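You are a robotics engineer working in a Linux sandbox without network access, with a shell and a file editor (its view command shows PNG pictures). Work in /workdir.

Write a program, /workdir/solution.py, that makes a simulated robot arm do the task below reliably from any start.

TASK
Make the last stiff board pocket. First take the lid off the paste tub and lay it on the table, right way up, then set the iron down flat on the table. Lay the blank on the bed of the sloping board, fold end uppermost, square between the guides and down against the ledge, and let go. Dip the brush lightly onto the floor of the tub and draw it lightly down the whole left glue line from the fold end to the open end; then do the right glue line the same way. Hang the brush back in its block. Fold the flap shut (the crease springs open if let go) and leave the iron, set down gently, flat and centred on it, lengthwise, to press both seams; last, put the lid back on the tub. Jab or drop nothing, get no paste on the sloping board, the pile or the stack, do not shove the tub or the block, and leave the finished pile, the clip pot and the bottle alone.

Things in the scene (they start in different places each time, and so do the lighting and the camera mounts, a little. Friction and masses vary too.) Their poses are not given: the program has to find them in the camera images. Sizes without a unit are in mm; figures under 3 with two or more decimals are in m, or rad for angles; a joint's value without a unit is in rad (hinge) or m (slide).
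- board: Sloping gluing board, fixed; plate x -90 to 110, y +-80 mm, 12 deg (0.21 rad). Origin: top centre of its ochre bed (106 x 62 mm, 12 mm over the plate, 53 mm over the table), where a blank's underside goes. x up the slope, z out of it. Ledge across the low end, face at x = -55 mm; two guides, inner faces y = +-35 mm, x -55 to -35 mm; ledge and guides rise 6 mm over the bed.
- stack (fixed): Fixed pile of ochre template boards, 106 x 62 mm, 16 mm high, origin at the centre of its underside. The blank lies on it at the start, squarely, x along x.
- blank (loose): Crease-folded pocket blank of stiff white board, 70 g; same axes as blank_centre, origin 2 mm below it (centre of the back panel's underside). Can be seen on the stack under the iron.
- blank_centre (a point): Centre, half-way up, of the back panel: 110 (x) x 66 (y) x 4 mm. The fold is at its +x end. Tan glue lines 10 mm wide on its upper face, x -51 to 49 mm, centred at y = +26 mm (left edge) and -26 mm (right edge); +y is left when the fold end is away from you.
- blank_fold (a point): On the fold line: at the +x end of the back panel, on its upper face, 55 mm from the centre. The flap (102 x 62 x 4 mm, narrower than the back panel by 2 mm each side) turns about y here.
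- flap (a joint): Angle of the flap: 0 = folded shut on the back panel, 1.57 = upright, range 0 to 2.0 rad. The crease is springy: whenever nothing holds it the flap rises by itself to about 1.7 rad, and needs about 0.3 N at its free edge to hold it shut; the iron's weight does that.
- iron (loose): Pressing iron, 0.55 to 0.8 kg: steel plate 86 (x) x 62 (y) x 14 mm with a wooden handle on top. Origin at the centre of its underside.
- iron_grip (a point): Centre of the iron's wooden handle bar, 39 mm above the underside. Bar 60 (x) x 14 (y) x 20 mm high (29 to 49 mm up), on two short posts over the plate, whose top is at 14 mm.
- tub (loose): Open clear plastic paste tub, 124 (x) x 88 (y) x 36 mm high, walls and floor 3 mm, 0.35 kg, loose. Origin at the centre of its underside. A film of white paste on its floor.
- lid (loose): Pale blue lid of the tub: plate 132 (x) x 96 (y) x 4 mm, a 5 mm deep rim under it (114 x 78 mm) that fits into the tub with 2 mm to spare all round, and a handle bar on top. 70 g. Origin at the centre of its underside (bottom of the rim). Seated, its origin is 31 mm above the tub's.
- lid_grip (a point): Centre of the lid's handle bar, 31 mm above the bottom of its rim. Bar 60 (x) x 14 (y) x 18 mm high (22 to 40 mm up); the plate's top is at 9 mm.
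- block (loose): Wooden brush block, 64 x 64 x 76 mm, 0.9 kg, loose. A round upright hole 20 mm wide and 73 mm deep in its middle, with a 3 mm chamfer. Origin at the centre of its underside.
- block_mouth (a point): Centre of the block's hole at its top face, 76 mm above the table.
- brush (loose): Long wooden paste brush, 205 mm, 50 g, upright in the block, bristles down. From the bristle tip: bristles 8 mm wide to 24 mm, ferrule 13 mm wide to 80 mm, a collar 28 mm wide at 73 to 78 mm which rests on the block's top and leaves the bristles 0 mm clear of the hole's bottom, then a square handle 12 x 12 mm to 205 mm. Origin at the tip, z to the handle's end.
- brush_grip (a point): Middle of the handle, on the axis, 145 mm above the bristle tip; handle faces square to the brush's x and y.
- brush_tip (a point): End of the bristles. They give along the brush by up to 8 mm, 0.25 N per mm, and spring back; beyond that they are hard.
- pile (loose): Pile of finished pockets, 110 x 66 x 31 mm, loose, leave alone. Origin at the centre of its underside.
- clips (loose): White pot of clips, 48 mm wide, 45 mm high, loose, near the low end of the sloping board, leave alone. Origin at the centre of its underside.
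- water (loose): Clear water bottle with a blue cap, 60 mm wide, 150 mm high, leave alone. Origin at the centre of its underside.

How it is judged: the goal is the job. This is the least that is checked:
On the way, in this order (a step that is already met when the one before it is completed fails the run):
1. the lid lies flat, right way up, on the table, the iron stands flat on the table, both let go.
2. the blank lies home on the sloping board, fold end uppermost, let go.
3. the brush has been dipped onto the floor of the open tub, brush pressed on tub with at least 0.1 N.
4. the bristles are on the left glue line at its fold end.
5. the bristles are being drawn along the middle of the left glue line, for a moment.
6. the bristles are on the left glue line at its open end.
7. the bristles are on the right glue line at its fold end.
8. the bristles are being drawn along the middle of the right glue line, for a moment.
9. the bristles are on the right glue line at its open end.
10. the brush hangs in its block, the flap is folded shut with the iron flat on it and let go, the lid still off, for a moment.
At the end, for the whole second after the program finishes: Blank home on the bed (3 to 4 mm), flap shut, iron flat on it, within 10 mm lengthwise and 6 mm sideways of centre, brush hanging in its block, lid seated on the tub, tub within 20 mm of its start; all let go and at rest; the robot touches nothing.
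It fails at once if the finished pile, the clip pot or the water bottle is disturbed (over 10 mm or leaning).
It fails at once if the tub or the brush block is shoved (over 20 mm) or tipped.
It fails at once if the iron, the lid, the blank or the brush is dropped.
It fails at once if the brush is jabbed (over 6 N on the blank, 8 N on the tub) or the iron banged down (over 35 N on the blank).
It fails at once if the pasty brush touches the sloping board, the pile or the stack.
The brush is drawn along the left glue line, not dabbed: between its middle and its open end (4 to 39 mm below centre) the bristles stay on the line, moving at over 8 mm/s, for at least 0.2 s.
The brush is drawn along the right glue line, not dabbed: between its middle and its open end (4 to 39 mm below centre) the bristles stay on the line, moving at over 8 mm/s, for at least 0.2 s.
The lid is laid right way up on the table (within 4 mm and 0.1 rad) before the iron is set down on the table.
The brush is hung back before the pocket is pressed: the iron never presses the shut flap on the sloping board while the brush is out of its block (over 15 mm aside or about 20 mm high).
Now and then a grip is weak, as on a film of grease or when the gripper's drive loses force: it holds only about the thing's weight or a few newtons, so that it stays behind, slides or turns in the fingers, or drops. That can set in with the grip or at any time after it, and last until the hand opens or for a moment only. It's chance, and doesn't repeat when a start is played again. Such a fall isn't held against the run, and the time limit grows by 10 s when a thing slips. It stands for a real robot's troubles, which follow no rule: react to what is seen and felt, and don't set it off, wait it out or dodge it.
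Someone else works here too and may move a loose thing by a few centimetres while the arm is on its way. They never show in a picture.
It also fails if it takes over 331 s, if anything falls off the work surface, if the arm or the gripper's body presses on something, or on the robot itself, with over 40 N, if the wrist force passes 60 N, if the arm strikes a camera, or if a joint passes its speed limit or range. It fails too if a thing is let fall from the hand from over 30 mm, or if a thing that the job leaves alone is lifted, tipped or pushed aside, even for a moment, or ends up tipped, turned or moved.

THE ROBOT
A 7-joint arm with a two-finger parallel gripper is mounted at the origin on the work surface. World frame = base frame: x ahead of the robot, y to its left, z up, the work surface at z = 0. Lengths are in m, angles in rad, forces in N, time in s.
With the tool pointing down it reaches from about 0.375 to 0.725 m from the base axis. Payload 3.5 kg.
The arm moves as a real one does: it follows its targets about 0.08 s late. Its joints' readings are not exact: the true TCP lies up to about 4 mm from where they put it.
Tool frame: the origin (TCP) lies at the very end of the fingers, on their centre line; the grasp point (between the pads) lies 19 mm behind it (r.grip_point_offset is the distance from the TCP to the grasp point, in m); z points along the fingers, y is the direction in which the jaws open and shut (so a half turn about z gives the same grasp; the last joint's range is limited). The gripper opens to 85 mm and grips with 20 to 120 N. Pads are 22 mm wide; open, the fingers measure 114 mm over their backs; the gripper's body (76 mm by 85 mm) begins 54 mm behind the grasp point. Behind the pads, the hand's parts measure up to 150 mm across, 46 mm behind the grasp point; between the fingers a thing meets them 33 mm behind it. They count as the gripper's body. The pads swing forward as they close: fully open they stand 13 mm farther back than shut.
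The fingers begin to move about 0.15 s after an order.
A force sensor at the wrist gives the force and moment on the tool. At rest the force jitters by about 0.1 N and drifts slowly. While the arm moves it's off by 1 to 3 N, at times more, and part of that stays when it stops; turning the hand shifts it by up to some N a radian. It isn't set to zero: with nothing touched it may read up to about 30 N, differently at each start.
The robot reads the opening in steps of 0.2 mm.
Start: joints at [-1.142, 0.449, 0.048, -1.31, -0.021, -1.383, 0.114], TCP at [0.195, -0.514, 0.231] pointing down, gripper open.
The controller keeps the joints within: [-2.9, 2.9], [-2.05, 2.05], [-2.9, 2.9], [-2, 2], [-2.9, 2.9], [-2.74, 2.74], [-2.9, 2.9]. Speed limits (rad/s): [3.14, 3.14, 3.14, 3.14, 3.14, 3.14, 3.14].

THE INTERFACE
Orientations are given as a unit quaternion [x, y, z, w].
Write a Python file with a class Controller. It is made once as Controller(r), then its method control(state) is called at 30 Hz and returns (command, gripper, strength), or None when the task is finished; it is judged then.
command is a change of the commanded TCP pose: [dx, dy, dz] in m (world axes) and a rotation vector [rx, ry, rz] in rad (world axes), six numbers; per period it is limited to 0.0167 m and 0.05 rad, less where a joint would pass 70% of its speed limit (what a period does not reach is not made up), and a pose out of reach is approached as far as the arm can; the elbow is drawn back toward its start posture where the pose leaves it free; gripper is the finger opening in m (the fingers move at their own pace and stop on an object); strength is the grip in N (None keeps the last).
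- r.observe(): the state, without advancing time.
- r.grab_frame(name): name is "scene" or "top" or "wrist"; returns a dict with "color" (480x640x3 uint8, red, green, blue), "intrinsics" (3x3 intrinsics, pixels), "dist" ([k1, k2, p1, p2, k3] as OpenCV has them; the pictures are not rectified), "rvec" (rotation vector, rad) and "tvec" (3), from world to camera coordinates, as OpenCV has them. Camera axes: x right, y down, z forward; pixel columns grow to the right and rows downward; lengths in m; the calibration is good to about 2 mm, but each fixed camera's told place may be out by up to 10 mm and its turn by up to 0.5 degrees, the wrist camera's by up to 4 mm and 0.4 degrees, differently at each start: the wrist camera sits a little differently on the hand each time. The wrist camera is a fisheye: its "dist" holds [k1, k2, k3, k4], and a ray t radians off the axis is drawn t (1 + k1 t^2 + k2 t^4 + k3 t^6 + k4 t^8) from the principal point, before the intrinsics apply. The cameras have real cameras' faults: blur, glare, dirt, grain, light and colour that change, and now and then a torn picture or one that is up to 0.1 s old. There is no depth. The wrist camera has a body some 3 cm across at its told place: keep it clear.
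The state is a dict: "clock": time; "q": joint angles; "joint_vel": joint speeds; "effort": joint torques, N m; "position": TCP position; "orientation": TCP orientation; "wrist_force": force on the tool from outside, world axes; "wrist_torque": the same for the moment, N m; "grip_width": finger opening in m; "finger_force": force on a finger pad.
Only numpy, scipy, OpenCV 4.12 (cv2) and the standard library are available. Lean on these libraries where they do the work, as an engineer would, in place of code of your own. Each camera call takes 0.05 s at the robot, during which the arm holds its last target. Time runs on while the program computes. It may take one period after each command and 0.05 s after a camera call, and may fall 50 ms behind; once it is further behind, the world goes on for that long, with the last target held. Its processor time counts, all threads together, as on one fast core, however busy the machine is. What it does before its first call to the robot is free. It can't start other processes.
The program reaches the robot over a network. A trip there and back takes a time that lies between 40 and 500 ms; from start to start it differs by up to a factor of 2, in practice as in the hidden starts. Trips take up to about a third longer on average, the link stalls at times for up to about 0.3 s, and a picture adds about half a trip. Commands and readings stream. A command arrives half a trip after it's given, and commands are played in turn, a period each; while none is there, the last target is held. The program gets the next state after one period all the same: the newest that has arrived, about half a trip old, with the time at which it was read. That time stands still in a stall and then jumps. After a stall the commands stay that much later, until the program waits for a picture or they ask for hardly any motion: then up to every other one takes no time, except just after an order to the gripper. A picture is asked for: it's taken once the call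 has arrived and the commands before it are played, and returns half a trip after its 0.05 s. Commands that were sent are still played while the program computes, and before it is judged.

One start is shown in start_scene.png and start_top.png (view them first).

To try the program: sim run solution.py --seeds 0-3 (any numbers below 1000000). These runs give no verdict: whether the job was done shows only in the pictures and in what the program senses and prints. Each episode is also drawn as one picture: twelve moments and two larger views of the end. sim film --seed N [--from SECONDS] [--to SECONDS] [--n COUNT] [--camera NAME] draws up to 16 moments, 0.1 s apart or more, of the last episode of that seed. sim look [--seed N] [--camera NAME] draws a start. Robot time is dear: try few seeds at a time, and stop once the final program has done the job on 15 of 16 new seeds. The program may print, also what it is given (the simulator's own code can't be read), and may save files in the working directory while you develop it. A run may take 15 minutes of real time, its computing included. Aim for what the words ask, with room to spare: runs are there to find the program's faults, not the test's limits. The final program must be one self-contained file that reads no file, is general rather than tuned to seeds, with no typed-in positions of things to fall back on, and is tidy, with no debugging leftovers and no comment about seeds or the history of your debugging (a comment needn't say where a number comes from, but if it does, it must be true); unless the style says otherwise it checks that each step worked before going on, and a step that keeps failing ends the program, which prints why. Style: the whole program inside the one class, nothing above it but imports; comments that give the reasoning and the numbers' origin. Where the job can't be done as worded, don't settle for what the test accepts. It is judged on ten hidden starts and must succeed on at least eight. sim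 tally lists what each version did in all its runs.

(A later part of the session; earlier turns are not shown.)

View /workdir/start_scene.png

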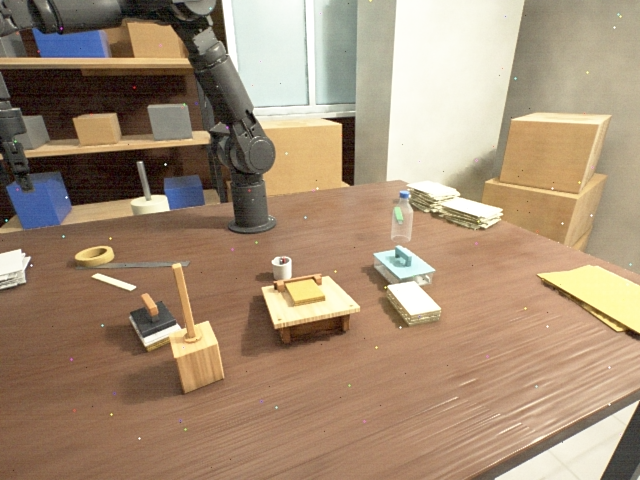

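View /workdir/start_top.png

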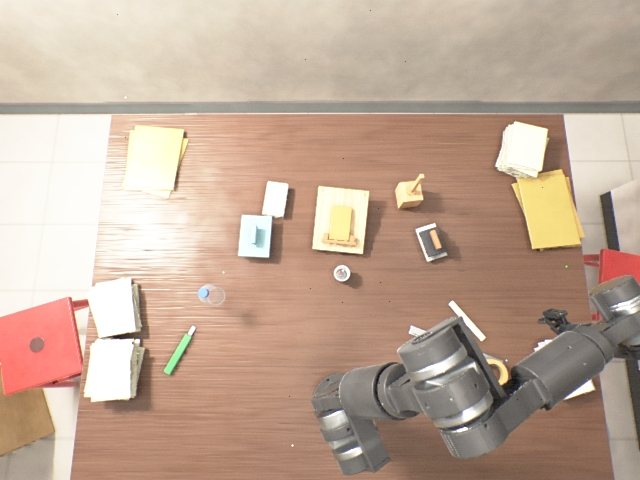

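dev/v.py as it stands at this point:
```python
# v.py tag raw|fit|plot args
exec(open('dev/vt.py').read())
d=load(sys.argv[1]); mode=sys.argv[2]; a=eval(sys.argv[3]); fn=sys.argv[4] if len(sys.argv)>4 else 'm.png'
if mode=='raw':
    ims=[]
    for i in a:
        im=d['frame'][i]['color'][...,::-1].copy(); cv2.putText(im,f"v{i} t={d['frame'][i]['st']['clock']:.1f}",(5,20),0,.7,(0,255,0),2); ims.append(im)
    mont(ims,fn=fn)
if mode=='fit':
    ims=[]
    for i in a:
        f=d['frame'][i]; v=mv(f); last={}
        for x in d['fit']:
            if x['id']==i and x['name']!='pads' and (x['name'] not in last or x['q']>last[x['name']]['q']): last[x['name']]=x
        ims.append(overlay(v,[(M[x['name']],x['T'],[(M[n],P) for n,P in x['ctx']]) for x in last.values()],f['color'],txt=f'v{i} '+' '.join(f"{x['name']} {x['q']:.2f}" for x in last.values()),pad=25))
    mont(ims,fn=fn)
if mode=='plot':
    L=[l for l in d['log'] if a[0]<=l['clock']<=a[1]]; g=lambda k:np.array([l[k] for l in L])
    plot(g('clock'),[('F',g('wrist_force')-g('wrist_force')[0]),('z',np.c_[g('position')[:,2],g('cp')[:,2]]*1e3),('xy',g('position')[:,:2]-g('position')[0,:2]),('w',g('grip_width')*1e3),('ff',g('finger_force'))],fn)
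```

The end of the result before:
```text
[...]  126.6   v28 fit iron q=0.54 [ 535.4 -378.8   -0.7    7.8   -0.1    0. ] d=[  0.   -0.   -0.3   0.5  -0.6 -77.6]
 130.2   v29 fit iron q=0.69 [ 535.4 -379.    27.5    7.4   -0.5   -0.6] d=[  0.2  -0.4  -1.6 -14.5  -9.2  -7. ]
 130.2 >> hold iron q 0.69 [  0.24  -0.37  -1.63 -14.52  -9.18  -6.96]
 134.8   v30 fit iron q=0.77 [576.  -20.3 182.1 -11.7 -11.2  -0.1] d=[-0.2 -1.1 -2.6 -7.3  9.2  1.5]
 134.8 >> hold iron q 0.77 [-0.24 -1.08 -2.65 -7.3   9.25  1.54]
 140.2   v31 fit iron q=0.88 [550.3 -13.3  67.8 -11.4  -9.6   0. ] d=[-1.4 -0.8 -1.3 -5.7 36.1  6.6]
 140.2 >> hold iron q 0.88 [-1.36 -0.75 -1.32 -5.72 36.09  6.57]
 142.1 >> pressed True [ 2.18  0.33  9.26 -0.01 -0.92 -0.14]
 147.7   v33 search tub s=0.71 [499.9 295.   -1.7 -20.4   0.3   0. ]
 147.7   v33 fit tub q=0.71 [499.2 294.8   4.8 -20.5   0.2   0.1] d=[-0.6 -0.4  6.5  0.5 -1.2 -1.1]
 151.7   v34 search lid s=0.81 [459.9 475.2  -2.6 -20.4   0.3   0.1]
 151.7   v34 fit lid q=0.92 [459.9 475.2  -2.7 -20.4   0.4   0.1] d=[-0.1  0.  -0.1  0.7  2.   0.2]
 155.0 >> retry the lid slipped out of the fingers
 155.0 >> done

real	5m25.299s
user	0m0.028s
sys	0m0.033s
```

```bash
cd /workdir; python3 dev/v.py 9323 raw "[15,16,17,18,20,21,22,23,25,31,32,33]" m2.png; python3 dev/v.py 9323 fit "[15,16,17,18,19,21,23,26,33]"; python3 dev/v.py 9323 plot "(60,156)" p.png; ls pics | tail -3
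```

View /workdir/m2.png

View /workdir/m.png

View /workdir/p.png

```text
look_7.png
look_8.png
look_9.png
```

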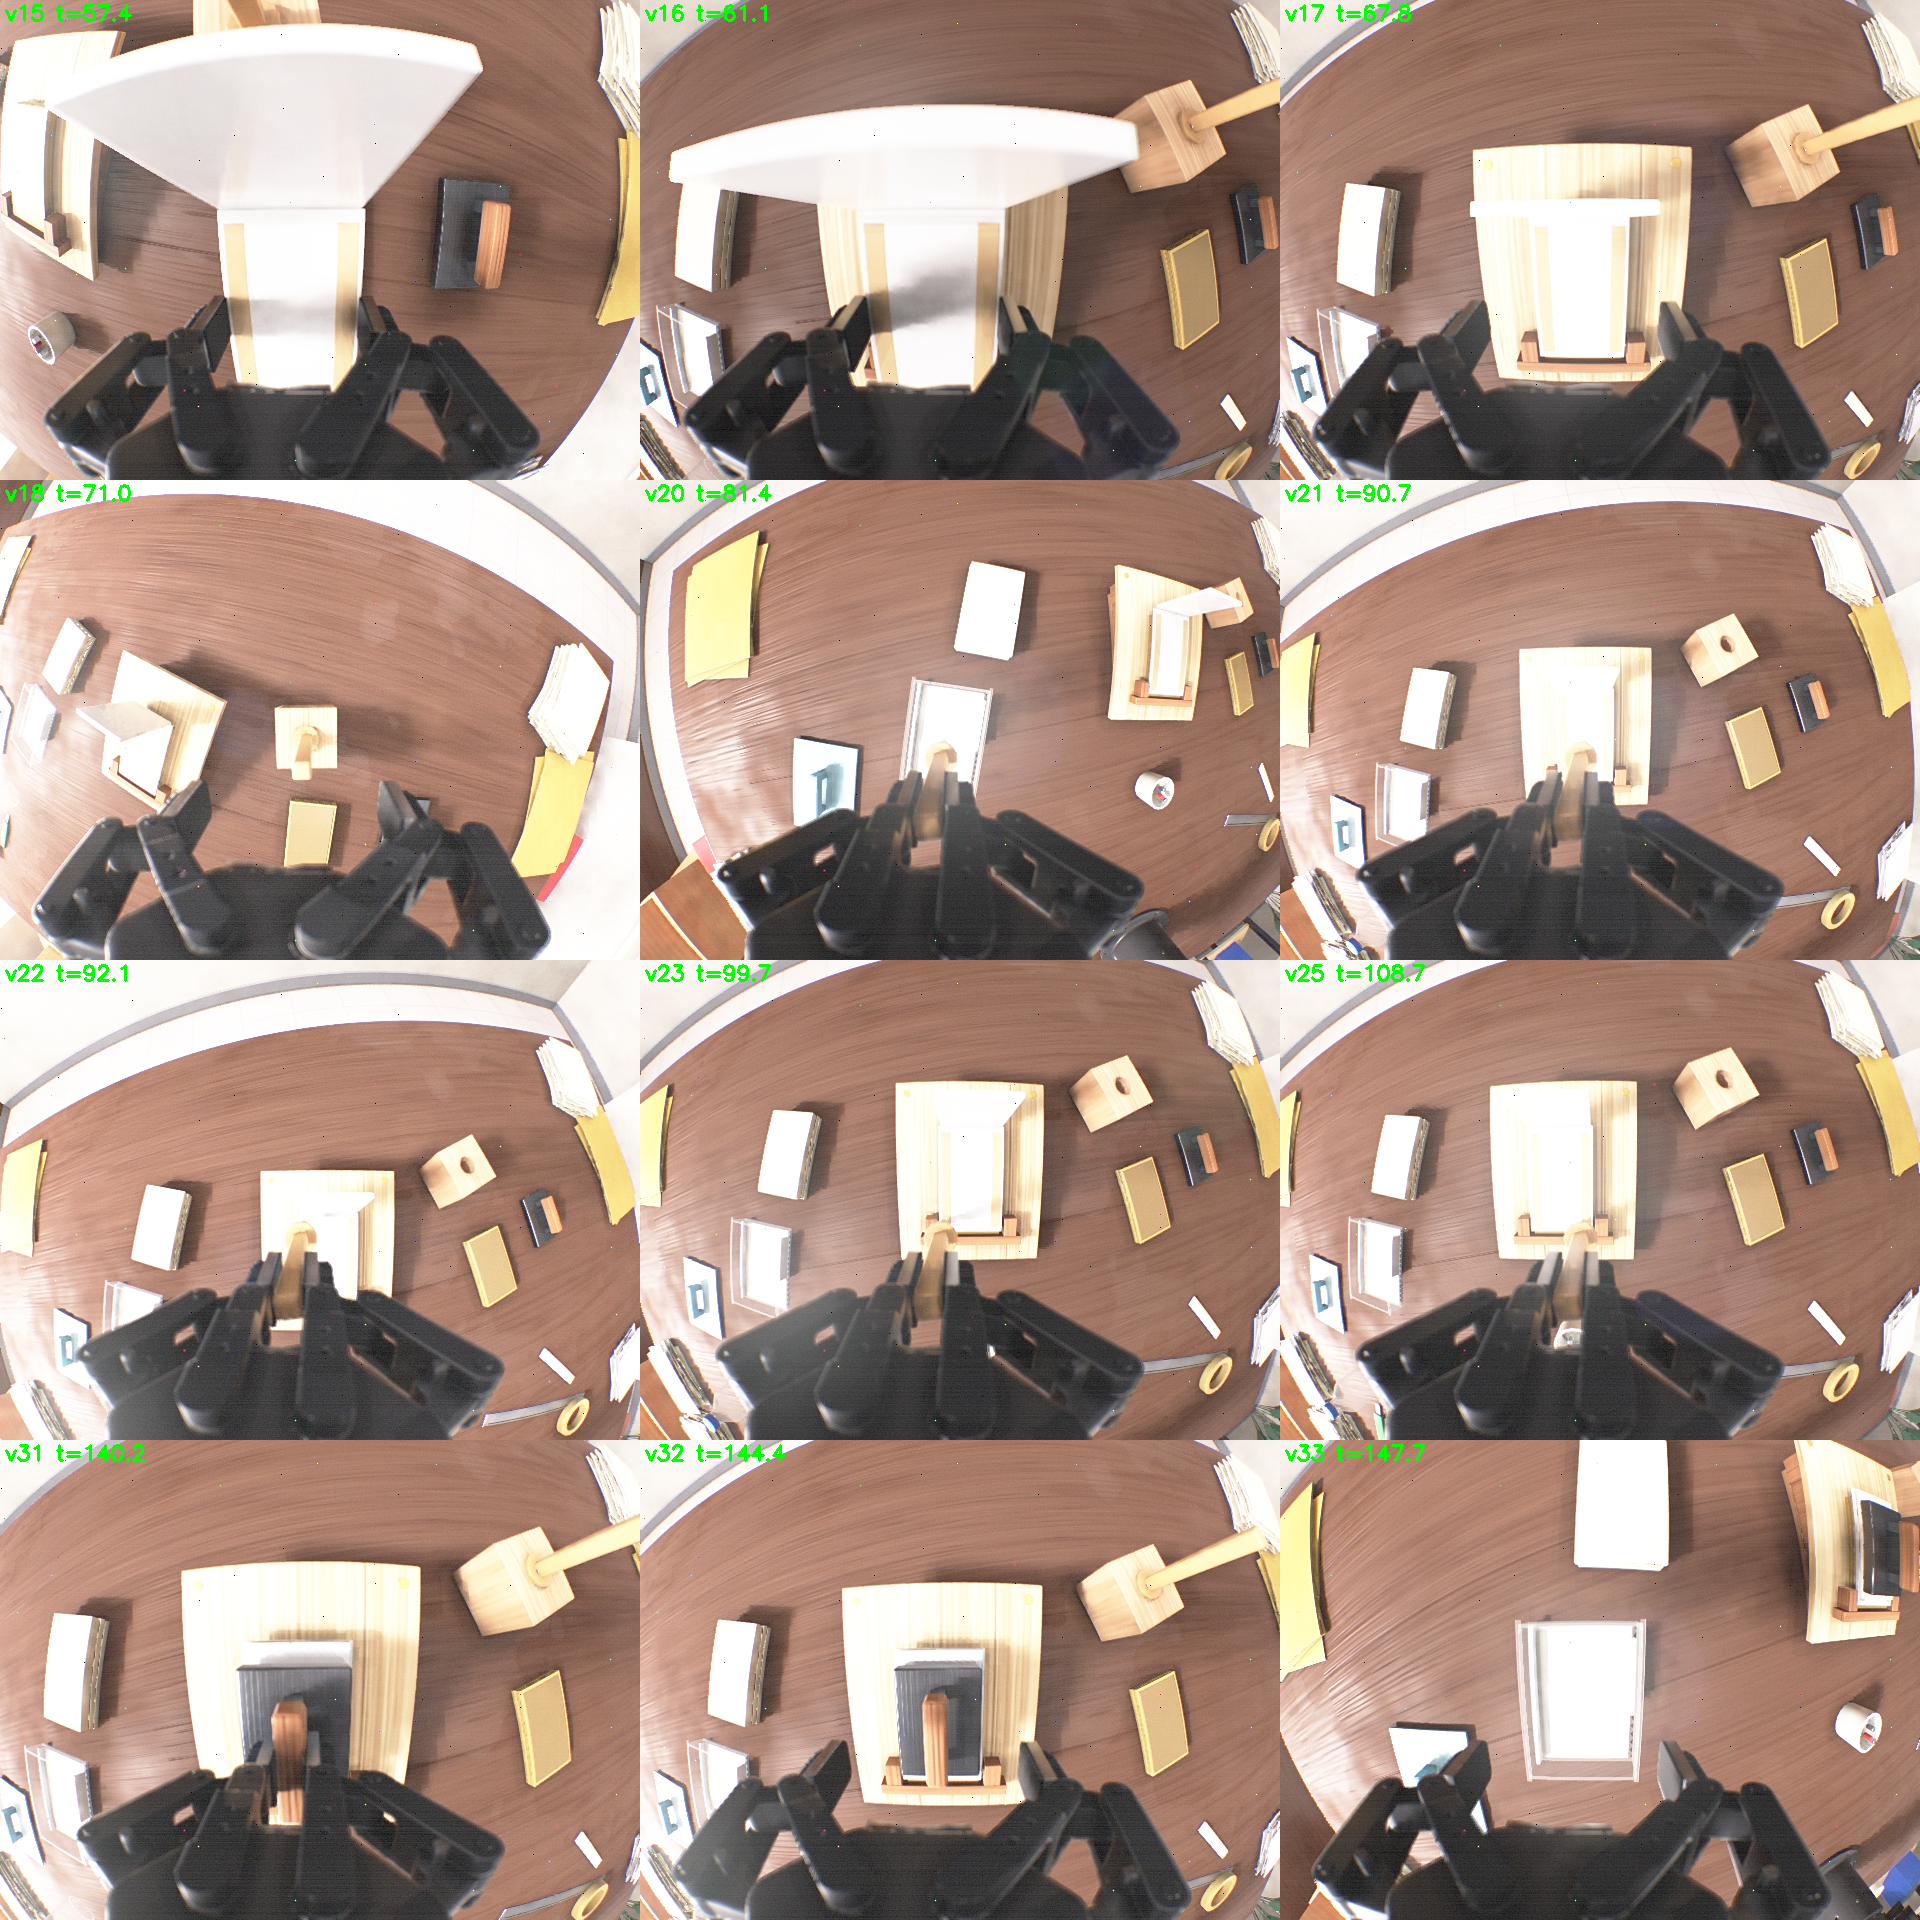

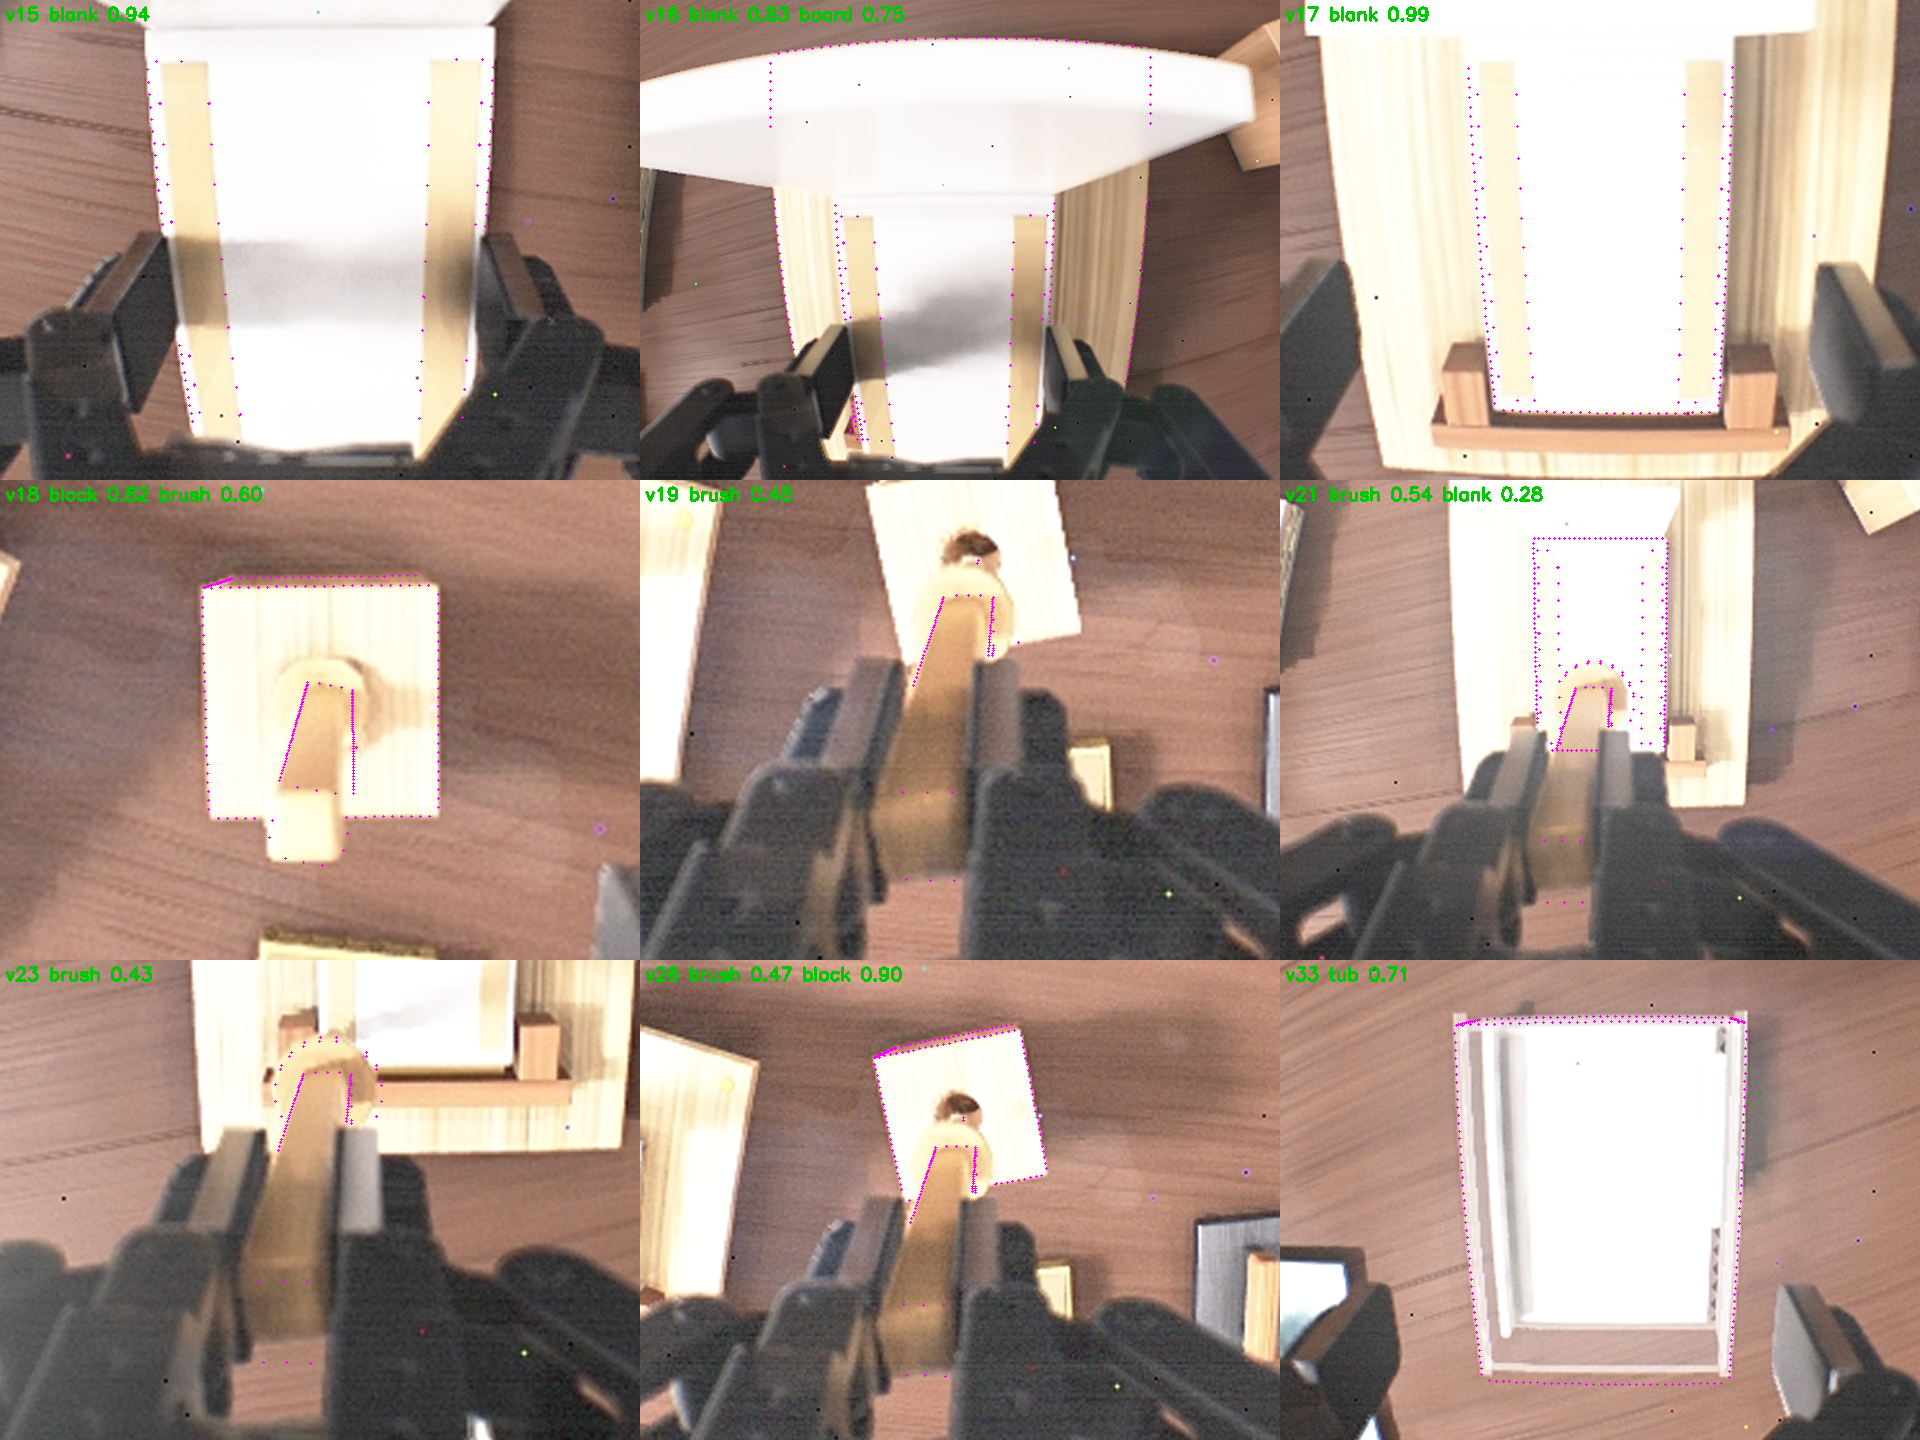

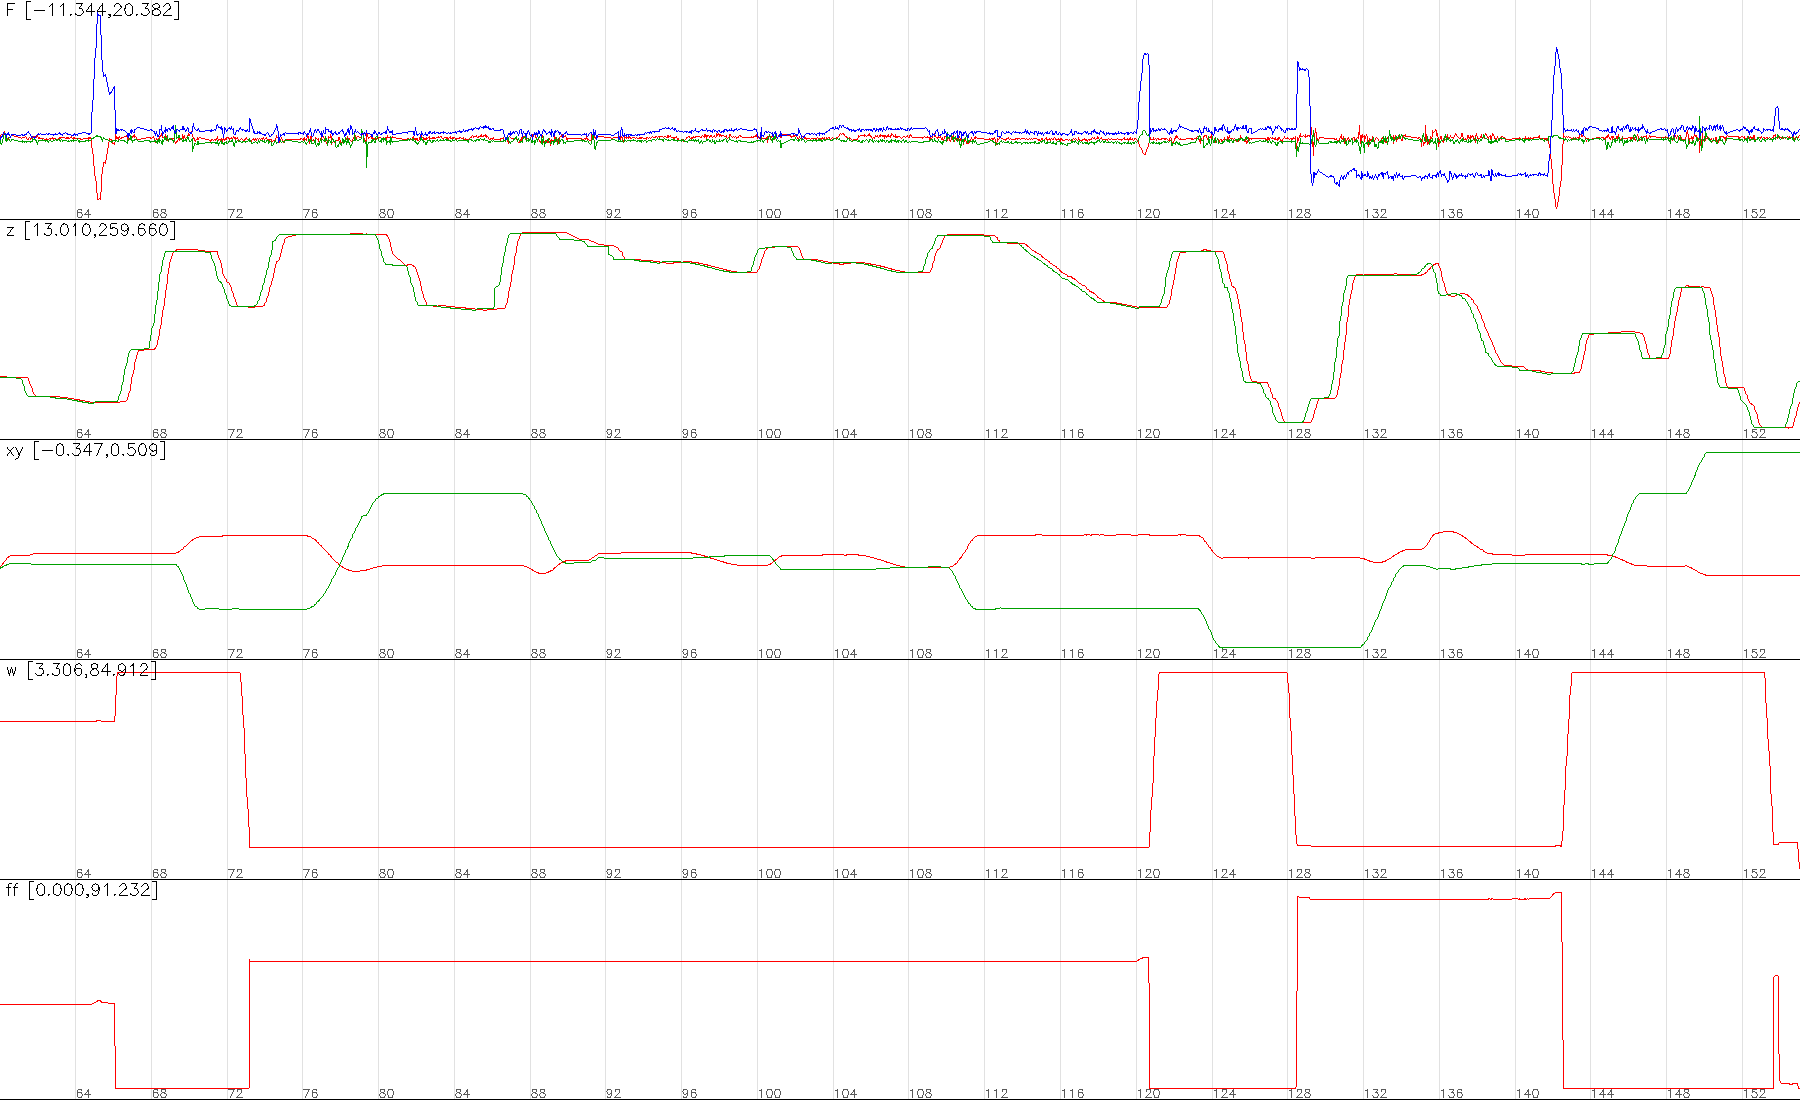

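```bash
cd /workdir; cat > dev/t7.py <<'E'
exec(open('dev/vt.py').read())
d=load(sys.argv[1])
for a,b,k in eval(sys.argv[2]):
    for l in [l for l in d['log'] if a<l['clock']<b][::k]: print(round(l['clock'],2),l['cp']*1e3,(l['position']-l['cp'])*1e3,l['wrist_force'],round(l['grip_width']*1e3,1),round(l['finger_force'],1))
    print()
E
python3 dev/t7.py 9323 "[(153.3,156,2),(73,73.6,3)]"; python3 dev/v.py 9323 plot "(81,110)" p.png; ls -t pics | head -1
```

View /workdir/p.png

View /workdir/pics/film_4_0.png

```text
153.33 [459.97 475.16  13.31] [-0.23 -0.06 -0.23] [  8.76  18.28 -30.55] 68.2 0.0
153.39 [459.97 475.16  13.31] [-0.2  -0.09 -0.22] [  8.61  18.42 -30.48] 59.9 0.0
153.46 [459.97 475.16  13.31] [-0.19 -0.12 -0.21] [  8.72  18.43 -30.49] 49.9 0.0
153.54 [459.97 475.16  13.31] [-0.15 -0.16 -0.2 ] [  8.65  18.36 -30.69] 36.9 0.0
153.61 [459.97 475.16  13.31] [-0.13 -0.19 -0.19] [  8.7   18.37 -30.57] 26.4 0.0
153.64 [459.97 475.16  13.31] [-0.12 -0.2  -0.18] [  8.68  18.36 -30.49] 21.1 0.0
153.71 [459.97 475.16  13.31] [-0.09 -0.19  0.04] [  9.11  18.51 -30.59] 13.1 51.6
153.81 [459.97 475.16  13.31] [-0.09 -0.14 -0.05] [  8.95  18.76 -27.21] 13.1 52.4
153.88 [459.97 475.16  13.31] [-0.09 -0.14 -0.05] [  9.    18.65 -26.86] 13.1 52.3
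153.94 [459.97 475.16  13.31] [-0.09 -0.16 -0.05] [  9.12  18.8  -27.11] 13.1 51.8
153.98 [459.97 475.16  13.31] [-0.11 -0.2  -0.12] [  8.87  18.47 -29.49] 13.7 9.9
154.07 [459.97 475.16  13.31] [-0.13 -0.21 -0.12] [  8.75  18.39 -30.54] 13.9 2.4
154.13 [459.97 475.16  13.31] [-0.12 -0.23 -0.13] [  8.58  18.56 -30.33] 13.9 2.3
154.18 [459.97 475.16  13.31] [-0.12 -0.22 -0.13] [  8.52  18.8  -30.47] 13.9 2.3
154.27 [459.97 475.16  14.25] [-0.12 -0.23 -1.08] [  8.69  18.67 -30.57] 13.9 2.3
154.32 [459.97 475.16  16.87] [-0.11 -0.24 -3.7 ] [  8.78  18.71 -30.48] 13.9 2.2
154.4 [459.97 475.16  20.88] [-0.08 -0.21 -7.82] [  8.85  18.57 -30.47] 13.9 2.3
154.47 [459.97 475.16  25.99] [ -0.09  -0.2  -12.98] [  8.8   18.36 -30.52] 13.9 2.2
154.52 [459.97 475.16  31.91] [ -0.09  -0.21 -18.88] [  8.67  18.52 -30.71] 13.9 2.0
154.6 [459.97 475.16  38.33] [ -0.15  -0.22 -25.09] [  8.73  18.6  -30.82] 13.9 1.6
154.67 [459.97 475.16  44.98] [ -0.19  -0.22 -31.11] [  8.75  18.74 -31.4 ] 13.9 1.5
154.72 [459.97 475.16  51.55] [ -0.14  -0.26 -35.25] [  8.89  18.47 -31.52] 13.9 2.2
154.79 [459.97 475.16  57.76] [  0.08  -0.35 -36.61] [  8.44  18.   -30.82] 13.9 2.3
154.85 [459.97 475.16  63.3 ] [  0.26  -0.39 -37.01] [  8.81  18.36 -31.33] 13.9 2.3
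154.89 [459.97 475.16  67.9 ] [  0.51  -0.38 -37.42] [  8.86  18.85 -31.15] 13.9 2.3
155.0 [459.97 475.16  71.25] [  0.48  -0.34 -29.35] [  8.81  18.16 -30.78] 8.7 0.0

73.01 [ 634.44 -210.14  166.4 ] [-0.68 -1.45 -0.93] [  8.51  18.09 -30.58] 43.5 0.0
73.09 [ 634.44 -210.14  166.4 ] [-0.69 -1.42 -1.09] [  8.48  18.06 -30.49] 30.5 0.0
73.22 [ 634.44 -210.14  166.4 ] [-0.54 -1.08 -1.21] [  8.5   18.05 -28.76] 11.7 60.0
73.32 [ 634.44 -210.14  166.4 ] [-0.49 -1.01 -1.2 ] [  8.1   17.7  -29.65] 11.7 59.1
73.41 [ 634.44 -210.14  166.4 ] [-0.62 -1.07 -1.16] [  8.59  17.83 -30.8 ] 11.7 59.0
73.48 [ 634.44 -210.14  167.02] [-0.71 -1.12 -1.7 ] [  8.35  17.93 -30.78] 11.7 59.0

film_4_0.png
```

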